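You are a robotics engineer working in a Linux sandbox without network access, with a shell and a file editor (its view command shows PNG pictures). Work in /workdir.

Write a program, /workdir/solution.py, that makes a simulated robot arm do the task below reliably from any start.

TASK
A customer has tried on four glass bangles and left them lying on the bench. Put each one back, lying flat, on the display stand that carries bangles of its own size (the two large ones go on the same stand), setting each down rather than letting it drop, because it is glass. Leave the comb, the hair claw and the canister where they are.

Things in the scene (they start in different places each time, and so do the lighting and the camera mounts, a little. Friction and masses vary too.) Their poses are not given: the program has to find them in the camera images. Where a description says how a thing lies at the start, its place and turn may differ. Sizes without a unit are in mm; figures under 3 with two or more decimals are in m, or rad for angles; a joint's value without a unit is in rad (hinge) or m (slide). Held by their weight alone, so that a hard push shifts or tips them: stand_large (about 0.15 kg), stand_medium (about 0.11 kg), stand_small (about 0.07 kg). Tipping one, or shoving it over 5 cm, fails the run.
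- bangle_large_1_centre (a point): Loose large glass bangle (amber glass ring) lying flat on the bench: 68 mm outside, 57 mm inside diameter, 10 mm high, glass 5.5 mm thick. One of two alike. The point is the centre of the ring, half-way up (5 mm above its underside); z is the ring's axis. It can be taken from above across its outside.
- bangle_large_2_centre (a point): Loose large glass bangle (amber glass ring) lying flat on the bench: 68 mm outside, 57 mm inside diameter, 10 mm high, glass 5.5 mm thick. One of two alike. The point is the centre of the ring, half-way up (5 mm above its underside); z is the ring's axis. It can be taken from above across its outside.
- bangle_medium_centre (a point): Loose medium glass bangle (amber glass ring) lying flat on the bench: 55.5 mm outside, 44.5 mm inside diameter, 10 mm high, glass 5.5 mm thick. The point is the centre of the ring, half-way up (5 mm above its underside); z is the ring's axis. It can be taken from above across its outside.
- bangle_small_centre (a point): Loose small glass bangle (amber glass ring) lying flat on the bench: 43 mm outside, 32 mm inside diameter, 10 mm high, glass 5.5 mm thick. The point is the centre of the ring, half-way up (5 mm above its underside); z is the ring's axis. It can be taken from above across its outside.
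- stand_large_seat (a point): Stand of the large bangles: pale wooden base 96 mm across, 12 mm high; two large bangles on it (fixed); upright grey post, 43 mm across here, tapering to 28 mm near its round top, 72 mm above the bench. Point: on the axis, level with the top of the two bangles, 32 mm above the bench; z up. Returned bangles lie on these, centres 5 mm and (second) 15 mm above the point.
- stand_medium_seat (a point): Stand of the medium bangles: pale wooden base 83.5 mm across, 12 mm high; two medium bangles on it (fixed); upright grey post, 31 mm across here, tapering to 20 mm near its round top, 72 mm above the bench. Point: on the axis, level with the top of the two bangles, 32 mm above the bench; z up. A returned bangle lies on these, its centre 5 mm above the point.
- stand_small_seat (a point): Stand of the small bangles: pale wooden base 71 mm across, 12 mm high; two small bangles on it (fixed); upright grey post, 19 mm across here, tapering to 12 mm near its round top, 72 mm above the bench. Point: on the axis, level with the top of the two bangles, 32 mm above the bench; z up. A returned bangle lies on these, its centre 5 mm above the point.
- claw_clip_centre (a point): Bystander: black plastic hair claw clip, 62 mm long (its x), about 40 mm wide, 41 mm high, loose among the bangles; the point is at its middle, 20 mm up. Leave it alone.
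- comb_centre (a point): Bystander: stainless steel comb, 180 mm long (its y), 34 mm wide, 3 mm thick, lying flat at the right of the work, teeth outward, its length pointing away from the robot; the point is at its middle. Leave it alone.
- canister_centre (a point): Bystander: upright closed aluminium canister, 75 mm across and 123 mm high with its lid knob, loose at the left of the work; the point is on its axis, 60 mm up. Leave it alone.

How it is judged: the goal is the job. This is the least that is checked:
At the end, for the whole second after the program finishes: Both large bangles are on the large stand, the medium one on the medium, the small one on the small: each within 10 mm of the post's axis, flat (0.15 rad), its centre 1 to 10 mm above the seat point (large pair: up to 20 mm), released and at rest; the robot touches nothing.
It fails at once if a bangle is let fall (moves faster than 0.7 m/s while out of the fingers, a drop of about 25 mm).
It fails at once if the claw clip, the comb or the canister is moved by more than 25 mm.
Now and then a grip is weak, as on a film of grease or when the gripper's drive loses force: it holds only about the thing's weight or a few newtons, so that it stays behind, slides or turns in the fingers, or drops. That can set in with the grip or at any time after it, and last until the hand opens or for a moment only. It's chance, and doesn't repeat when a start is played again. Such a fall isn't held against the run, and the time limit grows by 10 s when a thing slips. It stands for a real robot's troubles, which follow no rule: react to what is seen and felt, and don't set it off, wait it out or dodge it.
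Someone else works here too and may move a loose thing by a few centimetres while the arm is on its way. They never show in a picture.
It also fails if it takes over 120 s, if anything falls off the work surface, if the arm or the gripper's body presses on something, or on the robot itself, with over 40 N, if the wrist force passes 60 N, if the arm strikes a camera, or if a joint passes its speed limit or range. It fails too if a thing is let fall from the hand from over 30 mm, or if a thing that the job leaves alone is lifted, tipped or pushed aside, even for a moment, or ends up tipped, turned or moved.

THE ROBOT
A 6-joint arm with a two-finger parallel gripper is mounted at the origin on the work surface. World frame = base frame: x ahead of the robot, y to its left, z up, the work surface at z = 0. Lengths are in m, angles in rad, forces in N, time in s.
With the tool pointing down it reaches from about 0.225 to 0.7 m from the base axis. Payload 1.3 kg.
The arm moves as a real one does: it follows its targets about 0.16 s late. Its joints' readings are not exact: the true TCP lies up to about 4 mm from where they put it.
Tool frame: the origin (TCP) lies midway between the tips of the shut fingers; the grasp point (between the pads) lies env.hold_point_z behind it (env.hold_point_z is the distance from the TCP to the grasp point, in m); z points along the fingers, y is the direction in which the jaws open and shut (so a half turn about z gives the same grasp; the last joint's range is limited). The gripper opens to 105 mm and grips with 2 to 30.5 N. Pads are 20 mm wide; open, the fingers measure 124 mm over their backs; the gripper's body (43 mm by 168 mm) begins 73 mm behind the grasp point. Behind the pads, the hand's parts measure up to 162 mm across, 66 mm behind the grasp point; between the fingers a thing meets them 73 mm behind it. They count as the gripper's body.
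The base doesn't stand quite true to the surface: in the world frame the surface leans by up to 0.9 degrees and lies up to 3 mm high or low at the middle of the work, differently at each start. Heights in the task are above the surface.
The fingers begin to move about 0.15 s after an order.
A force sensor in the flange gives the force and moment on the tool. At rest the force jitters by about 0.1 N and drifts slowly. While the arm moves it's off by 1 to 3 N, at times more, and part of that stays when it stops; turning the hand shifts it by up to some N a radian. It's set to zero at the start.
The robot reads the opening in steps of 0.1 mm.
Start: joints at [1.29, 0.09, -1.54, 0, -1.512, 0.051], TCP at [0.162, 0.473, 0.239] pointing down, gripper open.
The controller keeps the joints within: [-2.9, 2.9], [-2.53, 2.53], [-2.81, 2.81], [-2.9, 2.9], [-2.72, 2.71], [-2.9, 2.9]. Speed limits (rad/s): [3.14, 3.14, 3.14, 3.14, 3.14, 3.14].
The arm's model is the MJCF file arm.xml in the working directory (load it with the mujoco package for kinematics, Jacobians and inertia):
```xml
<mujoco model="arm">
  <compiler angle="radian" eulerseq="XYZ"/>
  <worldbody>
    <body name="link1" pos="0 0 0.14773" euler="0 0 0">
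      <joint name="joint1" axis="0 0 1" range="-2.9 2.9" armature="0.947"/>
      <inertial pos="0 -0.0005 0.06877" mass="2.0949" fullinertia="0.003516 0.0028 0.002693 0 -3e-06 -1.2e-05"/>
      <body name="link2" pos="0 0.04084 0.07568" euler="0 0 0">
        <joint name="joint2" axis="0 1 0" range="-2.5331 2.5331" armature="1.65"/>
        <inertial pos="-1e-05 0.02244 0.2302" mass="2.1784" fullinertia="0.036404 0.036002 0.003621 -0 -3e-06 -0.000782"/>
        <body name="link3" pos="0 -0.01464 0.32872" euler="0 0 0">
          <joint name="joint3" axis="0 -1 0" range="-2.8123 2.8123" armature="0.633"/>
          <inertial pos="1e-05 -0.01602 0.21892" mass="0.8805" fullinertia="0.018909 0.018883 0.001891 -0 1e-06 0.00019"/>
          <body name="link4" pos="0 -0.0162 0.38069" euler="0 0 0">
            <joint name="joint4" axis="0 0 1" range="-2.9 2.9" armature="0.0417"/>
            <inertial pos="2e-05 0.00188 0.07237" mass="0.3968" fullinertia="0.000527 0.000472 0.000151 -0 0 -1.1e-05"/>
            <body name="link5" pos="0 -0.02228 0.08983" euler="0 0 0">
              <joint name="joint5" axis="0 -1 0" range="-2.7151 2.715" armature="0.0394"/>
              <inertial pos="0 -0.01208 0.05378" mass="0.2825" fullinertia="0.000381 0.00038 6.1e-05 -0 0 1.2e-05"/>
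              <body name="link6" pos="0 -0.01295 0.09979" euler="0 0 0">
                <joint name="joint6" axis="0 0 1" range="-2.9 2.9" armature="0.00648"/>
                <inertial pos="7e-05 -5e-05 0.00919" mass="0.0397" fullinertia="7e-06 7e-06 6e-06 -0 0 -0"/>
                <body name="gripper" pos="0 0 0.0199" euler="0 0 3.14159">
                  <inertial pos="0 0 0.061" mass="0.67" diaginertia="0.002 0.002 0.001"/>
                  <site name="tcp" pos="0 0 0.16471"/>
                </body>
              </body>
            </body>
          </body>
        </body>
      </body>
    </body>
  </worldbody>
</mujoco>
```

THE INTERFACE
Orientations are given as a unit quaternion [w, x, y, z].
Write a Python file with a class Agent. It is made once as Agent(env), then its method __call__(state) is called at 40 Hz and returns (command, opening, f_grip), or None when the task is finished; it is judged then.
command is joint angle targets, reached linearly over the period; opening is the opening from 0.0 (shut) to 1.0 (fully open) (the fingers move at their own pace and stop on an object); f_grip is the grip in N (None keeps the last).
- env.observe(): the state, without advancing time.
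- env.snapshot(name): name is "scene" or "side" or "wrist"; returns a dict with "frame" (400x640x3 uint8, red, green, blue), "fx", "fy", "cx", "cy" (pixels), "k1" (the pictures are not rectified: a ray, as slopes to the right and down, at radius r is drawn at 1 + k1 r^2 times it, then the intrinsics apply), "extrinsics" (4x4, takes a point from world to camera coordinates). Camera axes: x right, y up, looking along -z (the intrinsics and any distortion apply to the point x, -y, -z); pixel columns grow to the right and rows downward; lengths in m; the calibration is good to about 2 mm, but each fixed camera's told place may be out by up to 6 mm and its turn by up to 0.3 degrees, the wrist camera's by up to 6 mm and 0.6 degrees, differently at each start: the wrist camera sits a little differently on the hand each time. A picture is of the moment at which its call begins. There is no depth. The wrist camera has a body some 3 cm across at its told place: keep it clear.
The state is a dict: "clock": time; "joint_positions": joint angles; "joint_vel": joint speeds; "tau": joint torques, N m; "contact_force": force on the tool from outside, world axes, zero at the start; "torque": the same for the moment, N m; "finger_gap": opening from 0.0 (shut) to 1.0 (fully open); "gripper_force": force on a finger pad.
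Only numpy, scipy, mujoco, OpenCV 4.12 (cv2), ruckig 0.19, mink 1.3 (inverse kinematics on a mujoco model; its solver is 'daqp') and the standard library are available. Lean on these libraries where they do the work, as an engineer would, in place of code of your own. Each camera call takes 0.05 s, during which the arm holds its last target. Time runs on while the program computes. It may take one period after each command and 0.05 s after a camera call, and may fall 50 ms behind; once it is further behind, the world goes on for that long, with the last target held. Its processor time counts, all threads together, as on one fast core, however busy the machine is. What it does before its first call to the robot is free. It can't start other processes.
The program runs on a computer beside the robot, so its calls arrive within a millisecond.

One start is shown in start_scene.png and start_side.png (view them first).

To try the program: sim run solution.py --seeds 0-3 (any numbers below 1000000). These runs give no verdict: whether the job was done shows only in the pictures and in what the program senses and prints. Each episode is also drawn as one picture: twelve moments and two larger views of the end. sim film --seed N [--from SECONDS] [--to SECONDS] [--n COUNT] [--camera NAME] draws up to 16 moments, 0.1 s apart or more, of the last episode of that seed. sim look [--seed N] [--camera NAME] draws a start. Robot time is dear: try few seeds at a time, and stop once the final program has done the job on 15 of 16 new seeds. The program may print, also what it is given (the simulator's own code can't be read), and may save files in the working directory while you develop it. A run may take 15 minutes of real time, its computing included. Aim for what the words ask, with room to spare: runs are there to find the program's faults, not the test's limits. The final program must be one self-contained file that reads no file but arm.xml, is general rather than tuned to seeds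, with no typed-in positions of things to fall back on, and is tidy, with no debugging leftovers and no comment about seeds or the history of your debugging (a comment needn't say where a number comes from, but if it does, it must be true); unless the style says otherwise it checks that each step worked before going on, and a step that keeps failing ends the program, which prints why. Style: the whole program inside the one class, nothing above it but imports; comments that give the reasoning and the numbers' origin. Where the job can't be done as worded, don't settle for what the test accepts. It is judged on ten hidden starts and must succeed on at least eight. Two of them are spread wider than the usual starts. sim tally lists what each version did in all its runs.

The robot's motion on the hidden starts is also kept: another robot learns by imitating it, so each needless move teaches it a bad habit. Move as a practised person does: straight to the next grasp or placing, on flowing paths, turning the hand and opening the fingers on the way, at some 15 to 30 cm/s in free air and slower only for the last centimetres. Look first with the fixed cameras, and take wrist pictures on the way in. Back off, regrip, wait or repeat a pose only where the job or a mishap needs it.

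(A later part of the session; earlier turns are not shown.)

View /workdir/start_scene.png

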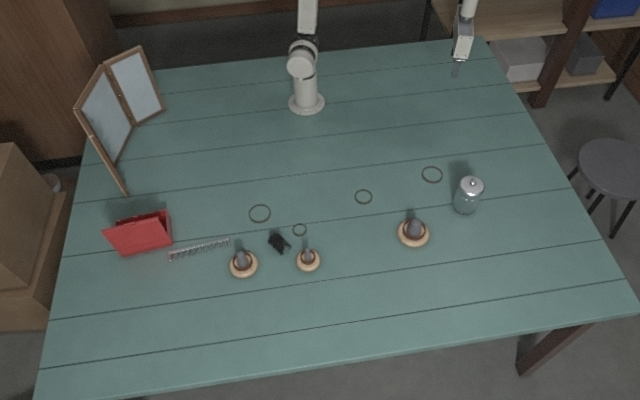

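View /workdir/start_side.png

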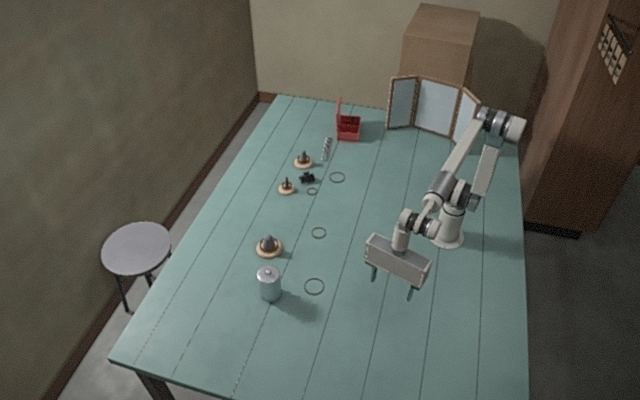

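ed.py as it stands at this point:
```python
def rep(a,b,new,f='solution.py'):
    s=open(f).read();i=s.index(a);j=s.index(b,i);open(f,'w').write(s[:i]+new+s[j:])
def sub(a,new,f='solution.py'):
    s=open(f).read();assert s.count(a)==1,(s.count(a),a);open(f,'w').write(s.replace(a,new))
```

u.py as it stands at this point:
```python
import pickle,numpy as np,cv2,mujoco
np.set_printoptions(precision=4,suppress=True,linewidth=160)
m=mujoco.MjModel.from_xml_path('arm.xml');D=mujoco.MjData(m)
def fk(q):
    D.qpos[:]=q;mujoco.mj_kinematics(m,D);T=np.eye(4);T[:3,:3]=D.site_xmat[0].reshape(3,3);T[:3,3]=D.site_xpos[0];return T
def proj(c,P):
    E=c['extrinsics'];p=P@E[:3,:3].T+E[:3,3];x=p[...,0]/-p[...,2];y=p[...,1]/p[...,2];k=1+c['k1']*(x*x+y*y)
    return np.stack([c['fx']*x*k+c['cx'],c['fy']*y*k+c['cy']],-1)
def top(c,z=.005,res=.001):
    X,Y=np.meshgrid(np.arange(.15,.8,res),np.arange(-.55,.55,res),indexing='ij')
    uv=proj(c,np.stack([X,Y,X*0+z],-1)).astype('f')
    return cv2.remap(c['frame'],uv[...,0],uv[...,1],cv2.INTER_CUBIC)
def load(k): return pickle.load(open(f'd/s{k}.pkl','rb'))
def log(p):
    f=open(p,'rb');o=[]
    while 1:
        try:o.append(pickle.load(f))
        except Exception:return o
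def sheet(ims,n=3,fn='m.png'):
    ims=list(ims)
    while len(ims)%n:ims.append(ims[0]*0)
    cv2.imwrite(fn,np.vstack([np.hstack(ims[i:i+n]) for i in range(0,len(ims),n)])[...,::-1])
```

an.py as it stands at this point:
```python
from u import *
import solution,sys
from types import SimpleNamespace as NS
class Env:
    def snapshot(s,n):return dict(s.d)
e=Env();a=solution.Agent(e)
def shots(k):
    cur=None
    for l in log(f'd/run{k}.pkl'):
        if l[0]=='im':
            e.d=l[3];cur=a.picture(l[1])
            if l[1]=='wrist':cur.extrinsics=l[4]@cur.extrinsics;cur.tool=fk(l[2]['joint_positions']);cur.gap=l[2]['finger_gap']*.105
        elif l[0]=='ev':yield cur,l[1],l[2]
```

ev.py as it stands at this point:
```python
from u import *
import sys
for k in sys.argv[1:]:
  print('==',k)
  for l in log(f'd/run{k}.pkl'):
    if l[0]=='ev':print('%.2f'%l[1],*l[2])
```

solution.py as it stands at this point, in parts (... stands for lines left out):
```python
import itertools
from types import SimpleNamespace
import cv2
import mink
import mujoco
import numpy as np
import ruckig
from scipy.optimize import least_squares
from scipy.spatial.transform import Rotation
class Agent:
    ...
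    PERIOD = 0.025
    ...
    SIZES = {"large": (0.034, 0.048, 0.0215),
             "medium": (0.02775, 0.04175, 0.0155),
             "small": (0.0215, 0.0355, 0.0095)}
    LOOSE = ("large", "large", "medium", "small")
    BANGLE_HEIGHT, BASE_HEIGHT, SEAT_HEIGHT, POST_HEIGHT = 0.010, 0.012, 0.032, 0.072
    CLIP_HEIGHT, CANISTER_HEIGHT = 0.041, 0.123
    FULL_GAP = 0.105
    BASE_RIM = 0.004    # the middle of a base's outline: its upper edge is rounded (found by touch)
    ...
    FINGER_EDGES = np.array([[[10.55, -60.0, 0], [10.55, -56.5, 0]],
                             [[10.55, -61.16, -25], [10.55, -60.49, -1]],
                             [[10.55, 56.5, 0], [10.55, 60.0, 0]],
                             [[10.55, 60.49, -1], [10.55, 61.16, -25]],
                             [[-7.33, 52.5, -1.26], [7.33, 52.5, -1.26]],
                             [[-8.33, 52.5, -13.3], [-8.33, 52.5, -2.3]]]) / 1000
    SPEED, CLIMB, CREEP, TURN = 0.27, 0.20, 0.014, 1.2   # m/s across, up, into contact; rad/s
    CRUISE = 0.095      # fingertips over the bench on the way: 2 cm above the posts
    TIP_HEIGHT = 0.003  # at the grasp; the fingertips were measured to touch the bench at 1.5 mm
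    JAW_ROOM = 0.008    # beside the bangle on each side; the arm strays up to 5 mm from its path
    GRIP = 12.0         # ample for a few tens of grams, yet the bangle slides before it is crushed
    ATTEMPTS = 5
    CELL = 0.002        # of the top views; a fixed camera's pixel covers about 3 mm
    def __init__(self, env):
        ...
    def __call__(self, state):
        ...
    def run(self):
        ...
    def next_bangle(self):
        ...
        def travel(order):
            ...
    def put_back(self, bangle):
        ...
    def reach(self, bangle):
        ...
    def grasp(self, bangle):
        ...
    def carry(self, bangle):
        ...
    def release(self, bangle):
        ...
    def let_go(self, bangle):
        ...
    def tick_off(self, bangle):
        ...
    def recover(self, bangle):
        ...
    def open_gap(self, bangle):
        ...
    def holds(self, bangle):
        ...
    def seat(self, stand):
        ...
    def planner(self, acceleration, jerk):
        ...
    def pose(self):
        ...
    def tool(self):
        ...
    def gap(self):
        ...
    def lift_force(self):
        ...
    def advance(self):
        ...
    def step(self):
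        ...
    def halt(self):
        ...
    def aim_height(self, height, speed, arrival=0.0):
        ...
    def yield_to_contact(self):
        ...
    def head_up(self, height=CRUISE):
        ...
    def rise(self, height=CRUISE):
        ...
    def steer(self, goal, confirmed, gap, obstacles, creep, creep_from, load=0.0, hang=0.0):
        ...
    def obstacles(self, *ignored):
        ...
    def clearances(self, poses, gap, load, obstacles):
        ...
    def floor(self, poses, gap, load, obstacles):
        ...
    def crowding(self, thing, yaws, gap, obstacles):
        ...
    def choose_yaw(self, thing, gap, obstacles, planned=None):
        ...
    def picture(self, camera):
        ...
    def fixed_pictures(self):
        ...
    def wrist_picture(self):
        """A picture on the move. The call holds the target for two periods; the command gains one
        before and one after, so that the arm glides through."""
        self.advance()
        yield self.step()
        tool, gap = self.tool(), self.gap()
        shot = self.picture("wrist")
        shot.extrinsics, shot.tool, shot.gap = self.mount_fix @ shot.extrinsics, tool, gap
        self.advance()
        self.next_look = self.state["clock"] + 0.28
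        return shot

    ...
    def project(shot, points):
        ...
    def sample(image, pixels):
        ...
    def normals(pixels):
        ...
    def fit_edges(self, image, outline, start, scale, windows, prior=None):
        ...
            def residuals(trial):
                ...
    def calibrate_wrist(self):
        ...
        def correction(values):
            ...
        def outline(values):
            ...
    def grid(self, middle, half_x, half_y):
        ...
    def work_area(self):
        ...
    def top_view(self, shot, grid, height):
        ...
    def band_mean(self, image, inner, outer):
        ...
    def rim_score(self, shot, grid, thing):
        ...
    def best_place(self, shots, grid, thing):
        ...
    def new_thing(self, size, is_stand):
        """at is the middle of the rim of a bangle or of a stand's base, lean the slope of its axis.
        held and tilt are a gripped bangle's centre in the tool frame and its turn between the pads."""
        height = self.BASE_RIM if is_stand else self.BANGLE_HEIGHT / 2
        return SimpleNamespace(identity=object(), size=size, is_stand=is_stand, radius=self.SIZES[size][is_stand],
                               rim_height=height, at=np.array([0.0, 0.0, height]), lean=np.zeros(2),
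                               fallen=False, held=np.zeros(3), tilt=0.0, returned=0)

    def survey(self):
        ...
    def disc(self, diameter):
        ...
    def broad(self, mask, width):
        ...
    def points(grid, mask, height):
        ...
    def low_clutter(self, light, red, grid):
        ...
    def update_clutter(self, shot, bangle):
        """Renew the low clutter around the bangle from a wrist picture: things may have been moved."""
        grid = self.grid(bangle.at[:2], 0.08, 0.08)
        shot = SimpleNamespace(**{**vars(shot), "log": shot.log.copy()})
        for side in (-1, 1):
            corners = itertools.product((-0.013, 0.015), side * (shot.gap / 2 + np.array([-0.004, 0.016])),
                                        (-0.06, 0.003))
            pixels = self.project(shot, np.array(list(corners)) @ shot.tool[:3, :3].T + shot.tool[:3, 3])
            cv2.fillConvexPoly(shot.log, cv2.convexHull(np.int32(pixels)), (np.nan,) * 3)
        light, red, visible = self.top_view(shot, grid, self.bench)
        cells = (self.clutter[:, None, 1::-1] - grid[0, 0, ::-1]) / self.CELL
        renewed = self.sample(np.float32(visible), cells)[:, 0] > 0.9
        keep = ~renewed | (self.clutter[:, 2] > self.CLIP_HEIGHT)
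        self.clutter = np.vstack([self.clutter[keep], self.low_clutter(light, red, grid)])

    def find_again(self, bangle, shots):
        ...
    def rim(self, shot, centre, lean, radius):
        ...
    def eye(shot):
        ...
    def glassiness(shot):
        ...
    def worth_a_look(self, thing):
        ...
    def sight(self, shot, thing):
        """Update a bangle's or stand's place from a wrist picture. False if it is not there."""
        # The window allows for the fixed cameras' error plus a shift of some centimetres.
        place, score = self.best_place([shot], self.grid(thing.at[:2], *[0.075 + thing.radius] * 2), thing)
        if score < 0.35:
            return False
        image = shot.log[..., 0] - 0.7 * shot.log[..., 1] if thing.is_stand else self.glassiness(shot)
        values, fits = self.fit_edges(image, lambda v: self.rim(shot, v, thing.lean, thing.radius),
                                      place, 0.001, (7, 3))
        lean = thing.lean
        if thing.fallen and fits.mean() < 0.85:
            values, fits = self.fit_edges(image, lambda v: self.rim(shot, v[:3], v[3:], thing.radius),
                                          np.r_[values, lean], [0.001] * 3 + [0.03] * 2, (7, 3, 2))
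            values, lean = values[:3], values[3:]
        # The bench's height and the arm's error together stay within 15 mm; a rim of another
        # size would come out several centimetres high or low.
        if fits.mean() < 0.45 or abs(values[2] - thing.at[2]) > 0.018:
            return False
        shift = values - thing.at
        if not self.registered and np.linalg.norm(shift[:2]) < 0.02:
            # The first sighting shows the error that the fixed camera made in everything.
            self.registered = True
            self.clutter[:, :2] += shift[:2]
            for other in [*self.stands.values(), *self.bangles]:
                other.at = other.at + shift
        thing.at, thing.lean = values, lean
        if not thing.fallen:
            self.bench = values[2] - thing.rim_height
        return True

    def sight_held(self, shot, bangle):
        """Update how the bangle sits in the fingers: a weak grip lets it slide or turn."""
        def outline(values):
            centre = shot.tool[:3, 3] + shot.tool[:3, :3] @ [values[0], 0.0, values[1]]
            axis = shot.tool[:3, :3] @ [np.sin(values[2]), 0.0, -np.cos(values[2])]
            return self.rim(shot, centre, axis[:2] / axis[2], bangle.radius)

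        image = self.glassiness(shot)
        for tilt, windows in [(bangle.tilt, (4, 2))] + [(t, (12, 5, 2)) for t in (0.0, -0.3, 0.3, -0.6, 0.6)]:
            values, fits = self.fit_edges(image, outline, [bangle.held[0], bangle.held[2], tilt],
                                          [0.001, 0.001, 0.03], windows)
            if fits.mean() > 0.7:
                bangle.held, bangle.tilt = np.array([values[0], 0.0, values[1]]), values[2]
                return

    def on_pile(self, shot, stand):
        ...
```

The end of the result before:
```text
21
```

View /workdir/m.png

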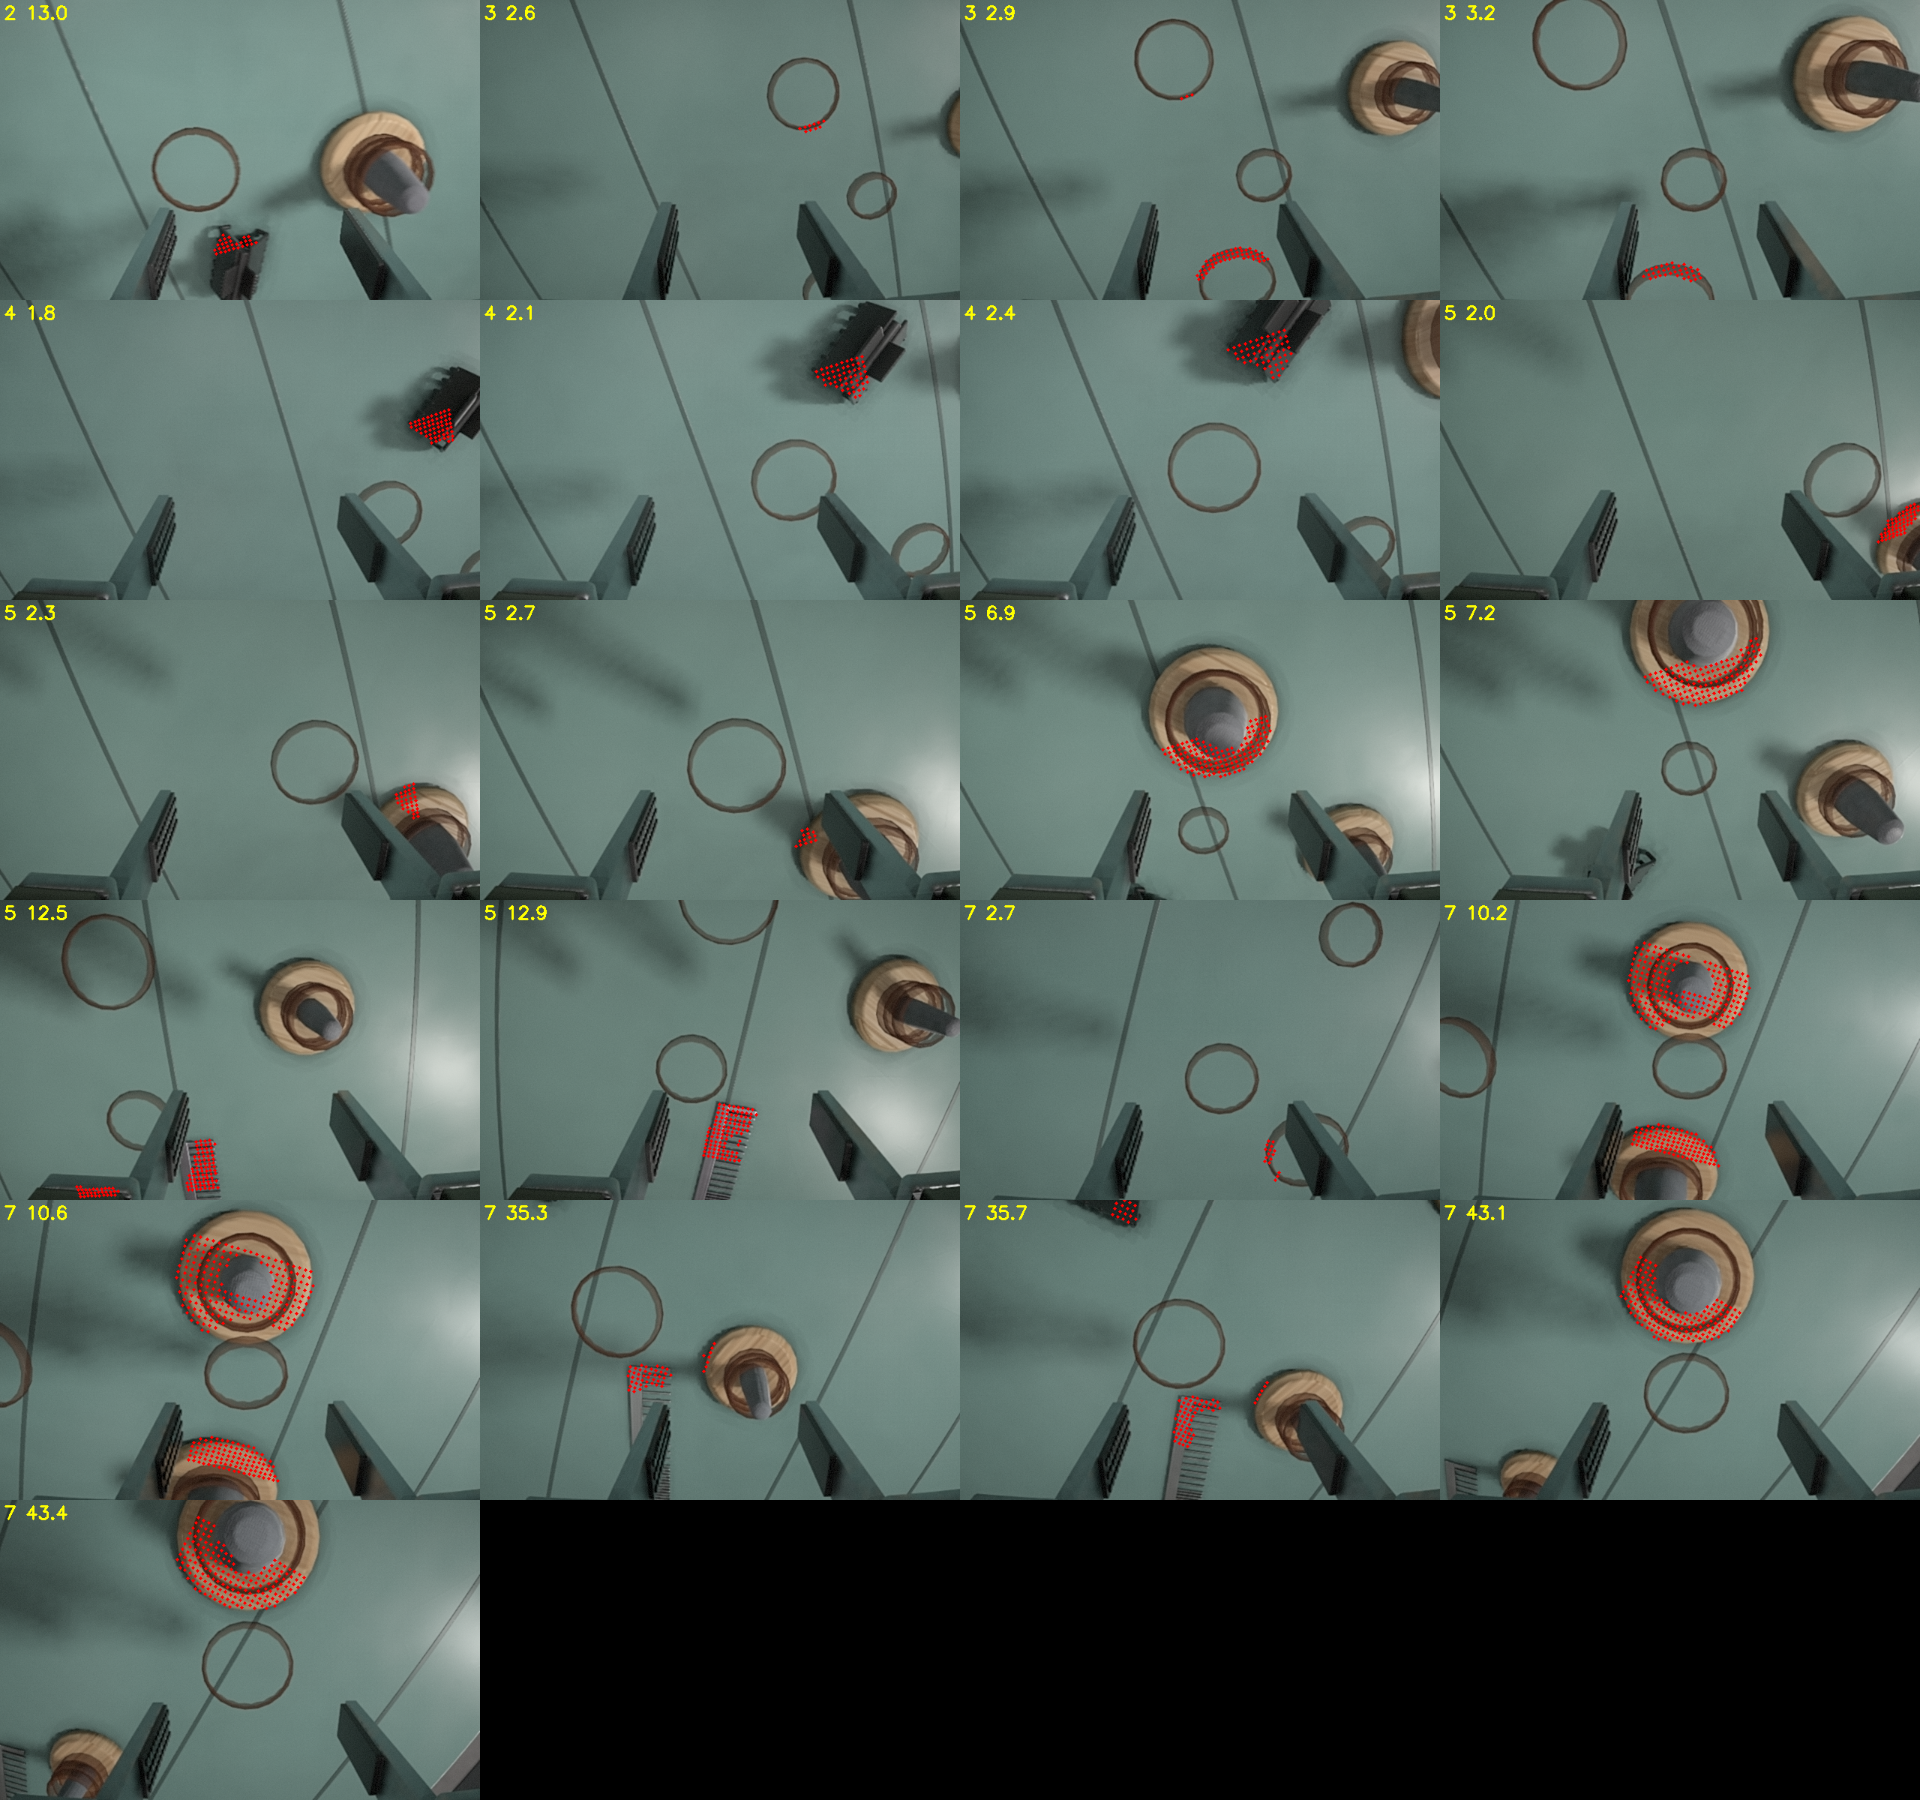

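```bash
cd /workdir; python - <<'E'
from ed import *
sub("        for side in (-1, 1):\n","        shot.log[360:] = np.nan     # the hand is left out: its body down here, then each finger\n        for side in (-1, 1):\n")
E
cat > pl.py <<'E'
from u import *
import sys
O=[]
for k in sys.argv[1:]:
  L=log(f'd/run{k}.pkl');S=[l for l in L if l[0]=='st'];t=np.array([l[1]['clock'] for l in S]);P=np.array([fk(l[1]['joint_positions'])[:3,3] for l in S])
  v=np.r_[0,np.linalg.norm(np.diff(P,axis=0),axis=1)/np.diff(t)];h=np.r_[0,np.cumsum(np.linalg.norm(np.diff(P[:,:2],axis=0),axis=1))]
  im=np.full((380,1900,3),255,'u1')
  for y,c in((v*600,(255,0,0)),(P[:,2]*800,(0,0,255)),(np.array([l[2][3] for l in S])*40+60,(0,160,0))):cv2.polylines(im,[np.int32(np.c_[t*62,220-y])],0,c,1,cv2.LINE_AA)
  cv2.polylines(im,[np.int32(np.c_[h*750,370-P[:,2]*750])],0,(0,0,0),1,cv2.LINE_AA);O.append(im)
sheet(O,1)
E
python pl.py 2 4 5; cat solution.py | sed -n 20,330p
```

View /workdir/m.png

```text

    The job is a generator that yields one command per period. A hand pose is (x, y, z, yaw) of
    the TCP, with the tool pointing down. Lengths are in m.
    """

    PERIOD = 0.025

    # Sizes from the task: outer radius of the bangle, of its stand's base and of the post.
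    SIZES = {"large": (0.034, 0.048, 0.0215),
             "medium": (0.02775, 0.04175, 0.0155),
             "small": (0.0215, 0.0355, 0.0095)}
    LOOSE = ("large", "large", "medium", "small")
    BANGLE_HEIGHT, BASE_HEIGHT, SEAT_HEIGHT, POST_HEIGHT = 0.010, 0.012, 0.032, 0.072
    CLIP_HEIGHT, CANISTER_HEIGHT = 0.041, 0.123
    FULL_GAP = 0.105
    BASE_RIM = 0.004    # the middle of a base's outline: its upper edge is rounded (found by touch)

    # Outline edges of the open fingers in the tool frame (mm), fitted to wrist pictures: tip and
    # back of each finger, then two edges of the smooth pad. Each runs with the finger on its right
    # in the picture.
    FINGER_EDGES = np.array([[[10.55, -60.0, 0], [10.55, -56.5, 0]],
                             [[10.55, -61.16, -25], [10.55, -60.49, -1]],
                             [[10.55, 56.5, 0], [10.55, 60.0, 0]],
                             [[10.55, 60.49, -1], [10.55, 61.16, -25]],
                             [[-7.33, 52.5, -1.26], [7.33, 52.5, -1.26]],
                             [[-8.33, 52.5, -13.3], [-8.33, 52.5, -2.3]]]) / 1000

    SPEED, CLIMB, CREEP, TURN = 0.27, 0.20, 0.014, 1.2   # m/s across, up, into contact; rad/s
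    CRUISE = 0.095      # fingertips over the bench on the way: 2 cm above the posts
    TIP_HEIGHT = 0.003  # at the grasp; the fingertips were measured to touch the bench at 1.5 mm
    JAW_ROOM = 0.008    # beside the bangle on each side; the arm strays up to 5 mm from its path
    GRIP = 12.0         # ample for a few tens of grams, yet the bangle slides before it is crushed
    ATTEMPTS = 5
    CELL = 0.002        # of the top views; a fixed camera's pixel covers about 3 mm

    def __init__(self, env):
        cv2.setNumThreads(1)
        self.env = env
        model = mujoco.MjModel.from_xml_path("arm.xml")
        self.commanded, self.measured = mink.Configuration(model), mink.Configuration(model)
        self.tcp_task = mink.FrameTask("tcp", "site", position_cost=1.0, orientation_cost=0.3)
        # Height is planned apart from x, y and yaw, so that lift, travel and descent overlap.
        self.across = self.planner(acceleration=[0.6, 0.6, 3.0], jerk=[5.0, 5.0, 20.0])
        self.upward = self.planner(acceleration=[0.9], jerk=[8.0])
        self.opening, self.grip = 1.0, self.GRIP
        self.mount_fix = np.eye(4)
        self.bench = 0.0
        self.registered = False
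        self.bangles, self.stands = [], {}
        self.clutter = np.zeros((0, 3))     # x, y, height of what is neither bangle nor stand
        self.state = self.wrist = None
        self.next_look = 0.0    # time of the next wrist picture
        self.rested = 0.0       # how long the command has stood still
        self.job = self.run()

    def __call__(self, state):
        self.state = state
        try:
            return next(self.job, None)
        except RuntimeError as reason:
            print(f"Stopped: {reason}")
            return None

    # ------------------------------------------------------------------ the job

    def run(self):
        self.commanded.update(self.state["joint_positions"])
        tool = self.tool()
        self.across.now.current_position = [*tool[:2, 3], np.arctan2(tool[1, 0], tool[0, 0])]
        self.upward.now.current_position = [tool[2, 3]]
        self.halt()
        self.survey()
        self.calibrate_wrist()
        while self.bangles:
            bangle = self.next_bangle()
            for _ in range(self.ATTEMPTS):
                trouble = yield from self.put_back(bangle)
                if trouble:
                    print(f"{bangle.size} bangle: {trouble}")
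                    yield from self.recover(bangle)
                if bangle not in self.bangles:
                    break
            else:
                raise RuntimeError(f"the {bangle.size} bangle failed {self.ATTEMPTS} times: {trouble}")
        yield from self.rise()
        print("All four bangles are put back.")

    def next_bangle(self):
        """The first bangle of the order with the least empty travel."""
        def travel(order):
            starts = [self.pose()[:2]] + [self.stands[b.size].at[:2] for b in order]
            return sum(np.linalg.norm(b.at[:2] - start) for b, start in zip(order, starts))
        return min(itertools.permutations(self.bangles), key=travel)[0]

    def put_back(self, bangle):
        """One attempt. Returns None, or what went wrong; so does each of its steps."""
        return ((yield from self.reach(bangle)) or (yield from self.grasp(bangle))
                or (yield from self.carry(bangle)) or (yield from self.release(bangle)))

    def reach(self, bangle):
        """Bring the open fingers down around the bangle, following it with the wrist camera."""
        gap = self.open_gap(bangle)
        obstacles = self.obstacles(bangle)
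        yaw = self.choose_yaw(bangle, gap, obstacles)
        seen, misses, unloaded = False, 0, self.lift_force()
        while True:
            tip = self.tool()[:3, 3]
            if tip[2] > self.bench + self.POST_HEIGHT:      # clear of the stand it has just left
                self.opening = gap / self.FULL_GAP
            height = tip[2] - bangle.at[2]
            if height > 0.012 and self.worth_a_look(bangle):
                shot = yield from self.wrist_picture()
                before = bangle.at
                seen = self.sight(shot, bangle)
                misses = 0 if seen else misses + 1
                if misses > 4:
                    return "it is not where it was seen"
                moved = np.linalg.norm(bangle.at[:2] - before[:2]) > 0.02
                if seen and (height > 0.055 or moved):
                    self.update_clutter(shot, bangle)
                    obstacles = self.obstacles(bangle)
                    if moved or bangle.fallen or self.crowding(bangle, [yaw], gap, obstacles)[0] > 0.5:
                        yaw = self.choose_yaw(bangle, gap, obstacles, yaw)
            goal = np.r_[bangle.at[:2], bangle.at[2] - bangle.rim_height + self.TIP_HEIGHT, yaw]
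            self.steer(goal, seen, gap, obstacles, creep=0.03, creep_from=0.003)
            yield self.step()
            if tip[2] > goal[2] + 0.05:
                unloaded = self.lift_force()
            elif self.lift_force() - unloaded > 5.0:
                # Low enough to grip, the fingertips have only met the bench a little early.
                self.yield_to_contact()
                return None if tip[2] < goal[2] + 0.003 else "the fingers met something beside it"
            # The fingers start 0.15 s after their order, by when the arm has covered the rest.
            if seen and np.linalg.norm(tip - goal[:3]) < 0.004 and abs(self.pose()[2] - goal[2]) < 3e-4:
                return None
            if self.rested > 2.0:
                return "the hand could not get down to it"

    def grasp(self, bangle):
        """Close on the bangle and check the width and the force of the grip."""
        # Aim well inside the glass, so that a lost bangle shows as a shrinking gap, but not so far
        # that empty fingers would then close on the post.
        self.opening, self.grip = (2 * bangle.radius - 0.014) / self.FULL_GAP, self.GRIP
        firm = 0
        for _ in range(24):
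            yield self.step()
            firm = firm + 1 if self.holds(bangle) and self.state["gripper_force"] > self.GRIP / 2 else 0
            if firm == 2:
                bangle.held, bangle.tilt = np.array([0.0, 0.0, self.tool()[2, 3] - bangle.at[2]]), 0.0
                return None
        if not self.holds(bangle):
            return "the fingers missed it"
        yield from self.let_go(bangle)
        return "the grip is weak"

    def carry(self, bangle):
        """Take the bangle to its stand, down over the post and on until it touches the pile."""
        stand = self.stands[bangle.size]
        gap = self.open_gap(bangle)
        yaw = self.choose_yaw(stand, gap, self.obstacles(bangle, stand))
        obstacles = self.obstacles(bangle)
        seen, misses, knocks, forces = False, 0, 0, []
        while True:
            tool = self.tool()
            centre = tool[:3, 3] + tool[:3, :3] @ bangle.held
            bangle.at = np.r_[centre[:2], self.bench + bangle.rim_height]   # where it would fall
            if not self.holds(bangle):
                return "it slipped from the fingers"
            height = centre[2] - self.seat(stand)
            over = np.linalg.norm(centre[:2] - stand.at[:2]) < 0.015

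            # The force reading wanders by a newton or two, so contact is a rise over its recent level.
            forces.append(self.lift_force())
            push = min(forces[-2:]) - np.median(forces[-20:])
            if over and seen:
                # In a weak grip the bangle gives way unfelt; then the height alone has to tell.
                if height < 0.012 and push > (1.5 if height < 0.004 else 3.0) or height < -0.0025:
                    self.yield_to_contact()
                    return None
                if height < 0.002 and self.rested > 0.4:
                    return None
                if push > 4.0:      # on the post: unconfirming the stand lifts the hand for a new look
                    self.yield_to_contact()
                    seen, knocks, forces = False, knocks + 1, []
                    self.next_look = self.state["clock"] + 0.8
            if knocks > 2 or self.rested > 2.0:
                raise RuntimeError(f"the {bangle.size} bangle does not go over its post")

            if height > 0.03 and self.worth_a_look(stand):
                shot = yield from self.wrist_picture()
                self.sight_held(shot, bangle)
                if self.sight(shot, stand):
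                    seen, obstacles = True, self.obstacles(bangle)
                elif over and not seen:
                    misses += 1
                    if misses > 4:
                        raise RuntimeError(f"the {stand.size} stand is not where it was seen")

            # The goal lies 3 mm below the seat, so that the bangle is sure to touch. The tool's z
            # points down: a bangle that hangs low needs the hand that much higher.
            goal = np.r_[stand.at[:2] - bangle.held[0] * np.array([np.cos(yaw), np.sin(yaw)]),
                         self.seat(stand) + bangle.held[2] - 0.003, yaw]
            droop = bangle.radius * abs(np.sin(bangle.tilt))
            self.steer(goal, seen, gap, obstacles, creep=self.CREEP, creep_from=0.008 + droop,
                       load=bangle.radius, hang=max(bangle.held[2] + bangle.rim_height + droop, 0.0))
            if abs(bangle.tilt) > 0.1 and over and height < droop + 0.008:
                self.grip = 3.0     # lets the pile swivel a crooked bangle level
            yield self.step()

    def release(self, bangle):
        """Open the fingers and, as the hand starts up, check that the bangle lies on the pile."""
        yield from self.let_go(bangle)
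        self.head_up()
        for _ in range(2):
            yield self.step()
        shot = yield from self.wrist_picture()
        if not self.on_pile(shot, self.stands[bangle.size]):
            return "it is not seen lying on its stand"
        self.tick_off(bangle)
        return None

    def let_go(self, bangle):
        self.opening = self.open_gap(bangle) / self.FULL_GAP
        for _ in range(40):
            yield self.step()
            if self.gap() > 2 * bangle.radius + 0.002:
                return
        raise RuntimeError("the fingers do not open")

    def tick_off(self, bangle):
        self.bangles.remove(bangle)
        self.stands[bangle.size].returned += 1

    def recover(self, bangle):
        """After a mishap, get clear and find out where the bangle is now."""
        stand = self.stands[bangle.size]
        at_post = np.linalg.norm(bangle.at[:2] - stand.at[:2]) < 0.02
        self.halt()
        self.opening = self.open_gap(bangle) / self.FULL_GAP
        bangle.fallen = True
        # From higher up the wrist camera sees more; drawn back, the arm hides nothing.
        for height, draw_back in ((self.CRUISE, False), (0.25, False), (0.25, True)):
            if draw_back:
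                x, y, _, yaw = self.pose()
                self.across.now.max_velocity = [self.SPEED, self.SPEED, self.TURN]
                self.across.now.target_position = [*(0.3 * np.array([x, y]) / np.hypot(x, y)), yaw]
            yield from self.rise(height)
            shot = yield from self.wrist_picture()
            if self.find_again(bangle, [shot]):
                return
            if self.sight(shot, stand) and self.on_pile(shot, stand):
                return self.tick_off(bangle)
            if self.find_again(bangle, self.fixed_pictures()):
                return
        if not at_post:
            raise RuntimeError(f"the {bangle.size} bangle is nowhere to be seen")
        print(f"{bangle.size} bangle: last at its post and nowhere on the bench, so taken to be on it")
        self.tick_off(bangle)

    def open_gap(self, bangle):
        return 2 * (bangle.radius + self.JAW_ROOM)

    def holds(self, bangle):
        # The rim is faceted and the pads give a little: the gap is within 2 mm of the diameter.
        return abs(self.gap() - 2 * bangle.radius) < 0.004

    def seat(self, stand):
        """Height of the centre of the next bangle on this stand."""
        return stand.at[2] - self.BASE_RIM + self.SEAT_HEIGHT + (stand.returned + 0.5) * self.BANGLE_HEIGHT

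    # ------------------------------------------------------------------ motion

    def planner(self, acceleration, jerk):
        axes = len(jerk)
        now = ruckig.InputParameter(axes)
        now.max_acceleration, now.max_jerk, now.max_velocity = acceleration, jerk, [self.CLIMB] * axes
        now.synchronization = ruckig.Synchronization.Phase      # straight lines
        return SimpleNamespace(solver=ruckig.Ruckig(axes, self.PERIOD), now=now,
                               next=ruckig.OutputParameter(axes))

    def pose(self):
        """The commanded hand pose. The arm follows the same path 0.16 s later."""
        x, y, yaw = self.across.now.current_position
        return np.array([x, y, self.upward.now.current_position[0], yaw])

    def tool(self):
        """The measured tool frame."""
        self.measured.update(self.state["joint_positions"])
        return self.measured.get_transform_frame_to_world("tcp", "site").as_matrix()

    def gap(self):
        return self.state["finger_gap"] * self.FULL_GAP

    def lift_force(self):
        # Only the vertical part is used: the other two shift by many newtons as the hand turns.
        return self.state["contact_force"][2]

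    def advance(self):
        for planner in (self.across, self.upward):
            planner.solver.update(planner.now, planner.next)
            planner.next.pass_to_input(planner.now)
        moving = np.abs(self.across.now.current_velocity + self.upward.now.current_velocity).max() > 1e-4
        self.rested = 0.0 if moving else self.rested + self.PERIOD

    def step(self):
        """Move on by one period and return the command."""
        self.advance()
        *position, yaw = self.pose()
        down = mink.SO3.from_z_radians(yaw) @ mink.SO3.from_x_radians(np.pi)
        self.tcp_task.set_target(mink.SE3.from_rotation_and_translation(down, np.array(position)))
        for _ in range(2):
```

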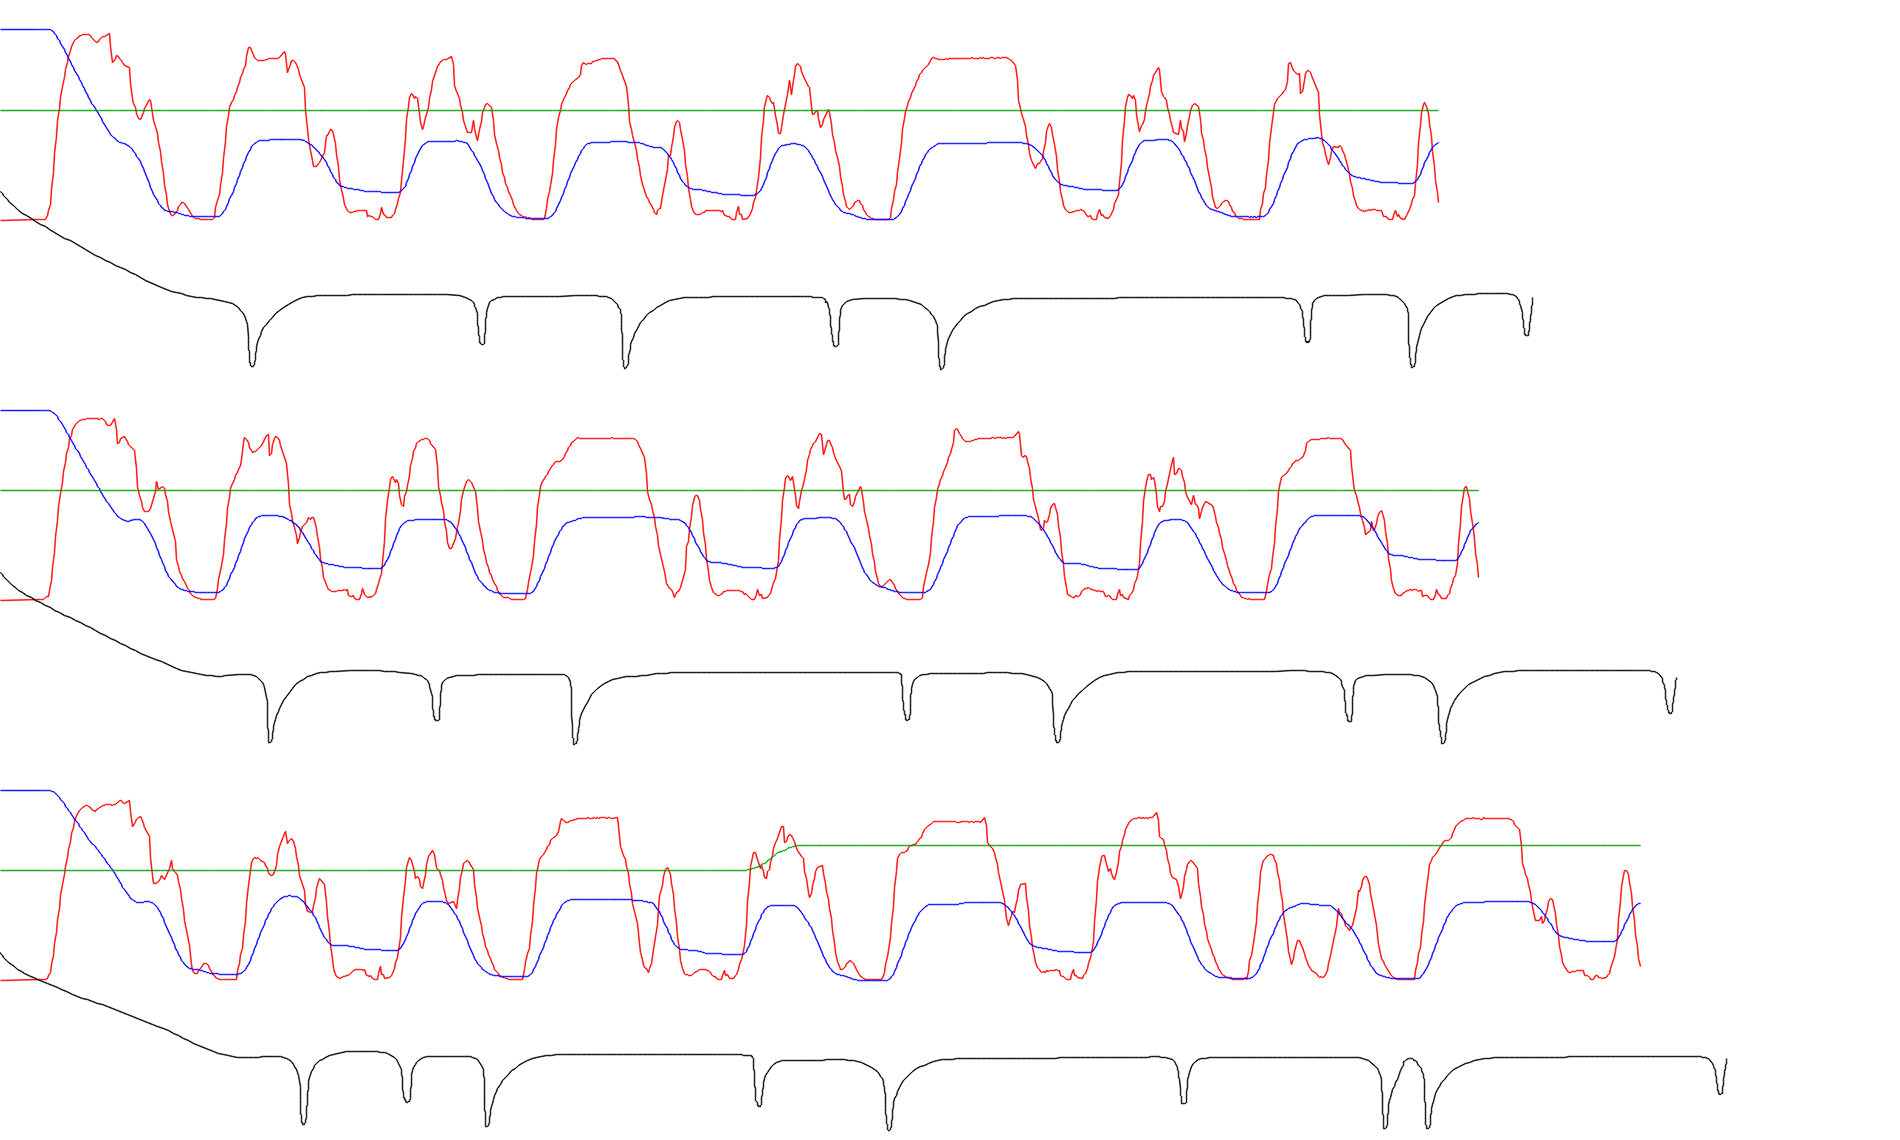

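```bash
cd /workdir; python - <<'E'
from ed import *
rep("        # Aim well inside the glass","    def carry",'''        for _ in range(2):
            # Aim well inside the glass, so that a lost bangle shows as a shrinking gap, but not so
            # far that empty fingers would then close on the post.
            self.opening, self.grip = (2 * bangle.radius - 0.014) / self.FULL_GAP, self.GRIP
            firm = 0
            for _ in range(20):     # closing takes 0.3 s
                yield self.step()
                firm = firm + 1 if self.holds(bangle) and self.state["gripper_force"] > self.GRIP / 2 else 0
                if firm == 2:
                    bangle.held, bangle.tilt = np.array([0.0, 0.0, self.tool()[2, 3] - bangle.at[2]]), 0.0
                    return None
            if not self.holds(bangle):
                return "the fingers missed it"
            yield from self.let_go(bangle)
        return "the grip is weak"

''')
rep("        for height, draw_back in","            yield from self.rise(height)",'''        for height, farthest in ((self.CRUISE, np.inf), (0.25, 0.6), (0.25, 0.3)):
            x, y, _, yaw = self.pose()
            if np.hypot(x, y) > farthest:
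                self.across.now.max_velocity = [self.SPEED, self.SPEED, self.TURN]
                self.across.now.target_position = [*(farthest * np.array([x, y]) / np.hypot(x, y)), yaw]
''')
rep("        for tilt, windows in [(bangle.tilt","            if fits.mean() > 0.7",'''        guesses = [(0.0, 0.0), (0.0, -0.3), (0.0, 0.3), (0.007, 0.0), (-0.007, 0.0), (0.0, -0.6), (0.0, 0.6)]
        for (x, tilt), windows in [((bangle.held[0], bangle.tilt), (4, 2))] + [(g, (12, 5, 2)) for g in guesses]:
            values, fits = self.fit_edges(image, outline, [x, bangle.held[2], tilt], [0.001, 0.001, 0.03], windows)
''')
rep("        # The bench's height and the arm's","            # The first sighting",'''        # The bench's height and lean and the arm's error come to 15 mm at most; a rim of another
        # size would come out 30 mm or more high or low.
        if fits.mean() < 0.45 or abs(values[2] - thing.at[2]) > 0.022:
            return False
        shift = (values - thing.at) * [1, 1, 0]
        if not self.registered and np.linalg.norm(shift) < 0.02:
''')
sub("        self.next_look = self.state[\"clock\"] + 0.28\n","        self.next_look = self.state[\"clock\"] + 0.12     # soon again, unless this one is of use\n")
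sub("        thing.at, thing.lean = values, lean\n","        thing.at, thing.lean = values, lean\n        self.next_look = self.state[\"clock\"] + 0.28\n")
s=open('solution.py').read().replace("misses > 4","misses > 6");open('solution.py','w').write(s)
sub('''turn between the pads."""''','''turn between the pads.
        identity keeps things of the same size from comparing equal."""''')
sub("    GRIP = 12.0         # ample for a few tens of grams, yet the bangle slides before it is crushed","    GRIP = 12.0         # N: ample for a few tens of grams of glass, and no more than needed")
sub("    GRIP = 12.0         # N: ample for a few tens of grams of glass, and no more than needed","    GRIP = 12.0         # N: ample for a few tens of grams, and well short of full force on glass")
E
cat > an6.py <<'E'
from an import *
a.state={'clock':0};a.registered=True;rng=np.random.default_rng(0)
res={}
for k in (2,3,4,5,7):
  for s,t,v in shots(k):
    if v[0]=='sight' and v[3] and v[7]>.75 and v[9][2]>60 and not v[6].any():
      for dz in(-15,15):
        b=a.new_thing(v[1],v[2]);b.at=(v[4]+[*rng.uniform(-35,35,2),dz])/1e3
        ok=a.sight(s,b);e=np.linalg.norm(b.at*1e3-v[4]);res.setdefault((v[2],dz),[]).append(e if ok else -1)
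for k,r in res.items():r=np.array(r);print(k,len(r),'miss',(r<0).sum(),'worst',np.sort(r)[-4:].round(1))
# planner fuzz
n=0
for ep in range(600):
  if ep%10==0:
    a.across.now.current_position=[.4,0,1.];a.upward.now.current_position=[.1];a.halt()
  g=np.r_[rng.uniform(.3,.7),rng.uniform(-.4,.4),rng.choice([.003,.035]),a.pose()[3]+rng.choice([0,rng.uniform(-1,1)])]
  ob=np.array([[*g[:2],.072]])
  for i in range(400):
    d=np.linalg.norm(g[:2]-a.pose()[:2])
    if i%11==0 and d<.1 and a.pose()[2]>g[2]+.012:g[:3]+=rng.normal(0,rng.choice([.0003,.001,.005]),3)*[1,1,.4];a.advance()
    a.steer(g,d<.08,.07,ob,.014,.008);a.advance();n+=1
    assert a.pose()[2]>g[2]-.002 or i<30,(ep,i,a.pose(),g)
    if a.rested>.1:break
  assert np.abs(a.pose()-g).max()<1e-4,(ep,a.pose(),g)
print('fuzz ok',n)
E
python an6.py
```

```text
(False, -15) 49 miss 0 worst [0.2 0.4 0.5 2.5]
(False, 15) 49 miss 0 worst [2.6 2.7 3.  3.3]
(True, -15) 41 miss 1 worst [0.2 0.3 0.5 1.7]
(True, 15) 41 miss 0 worst [0.7 0.7 0.8 2.7]
fuzz ok 76228
```

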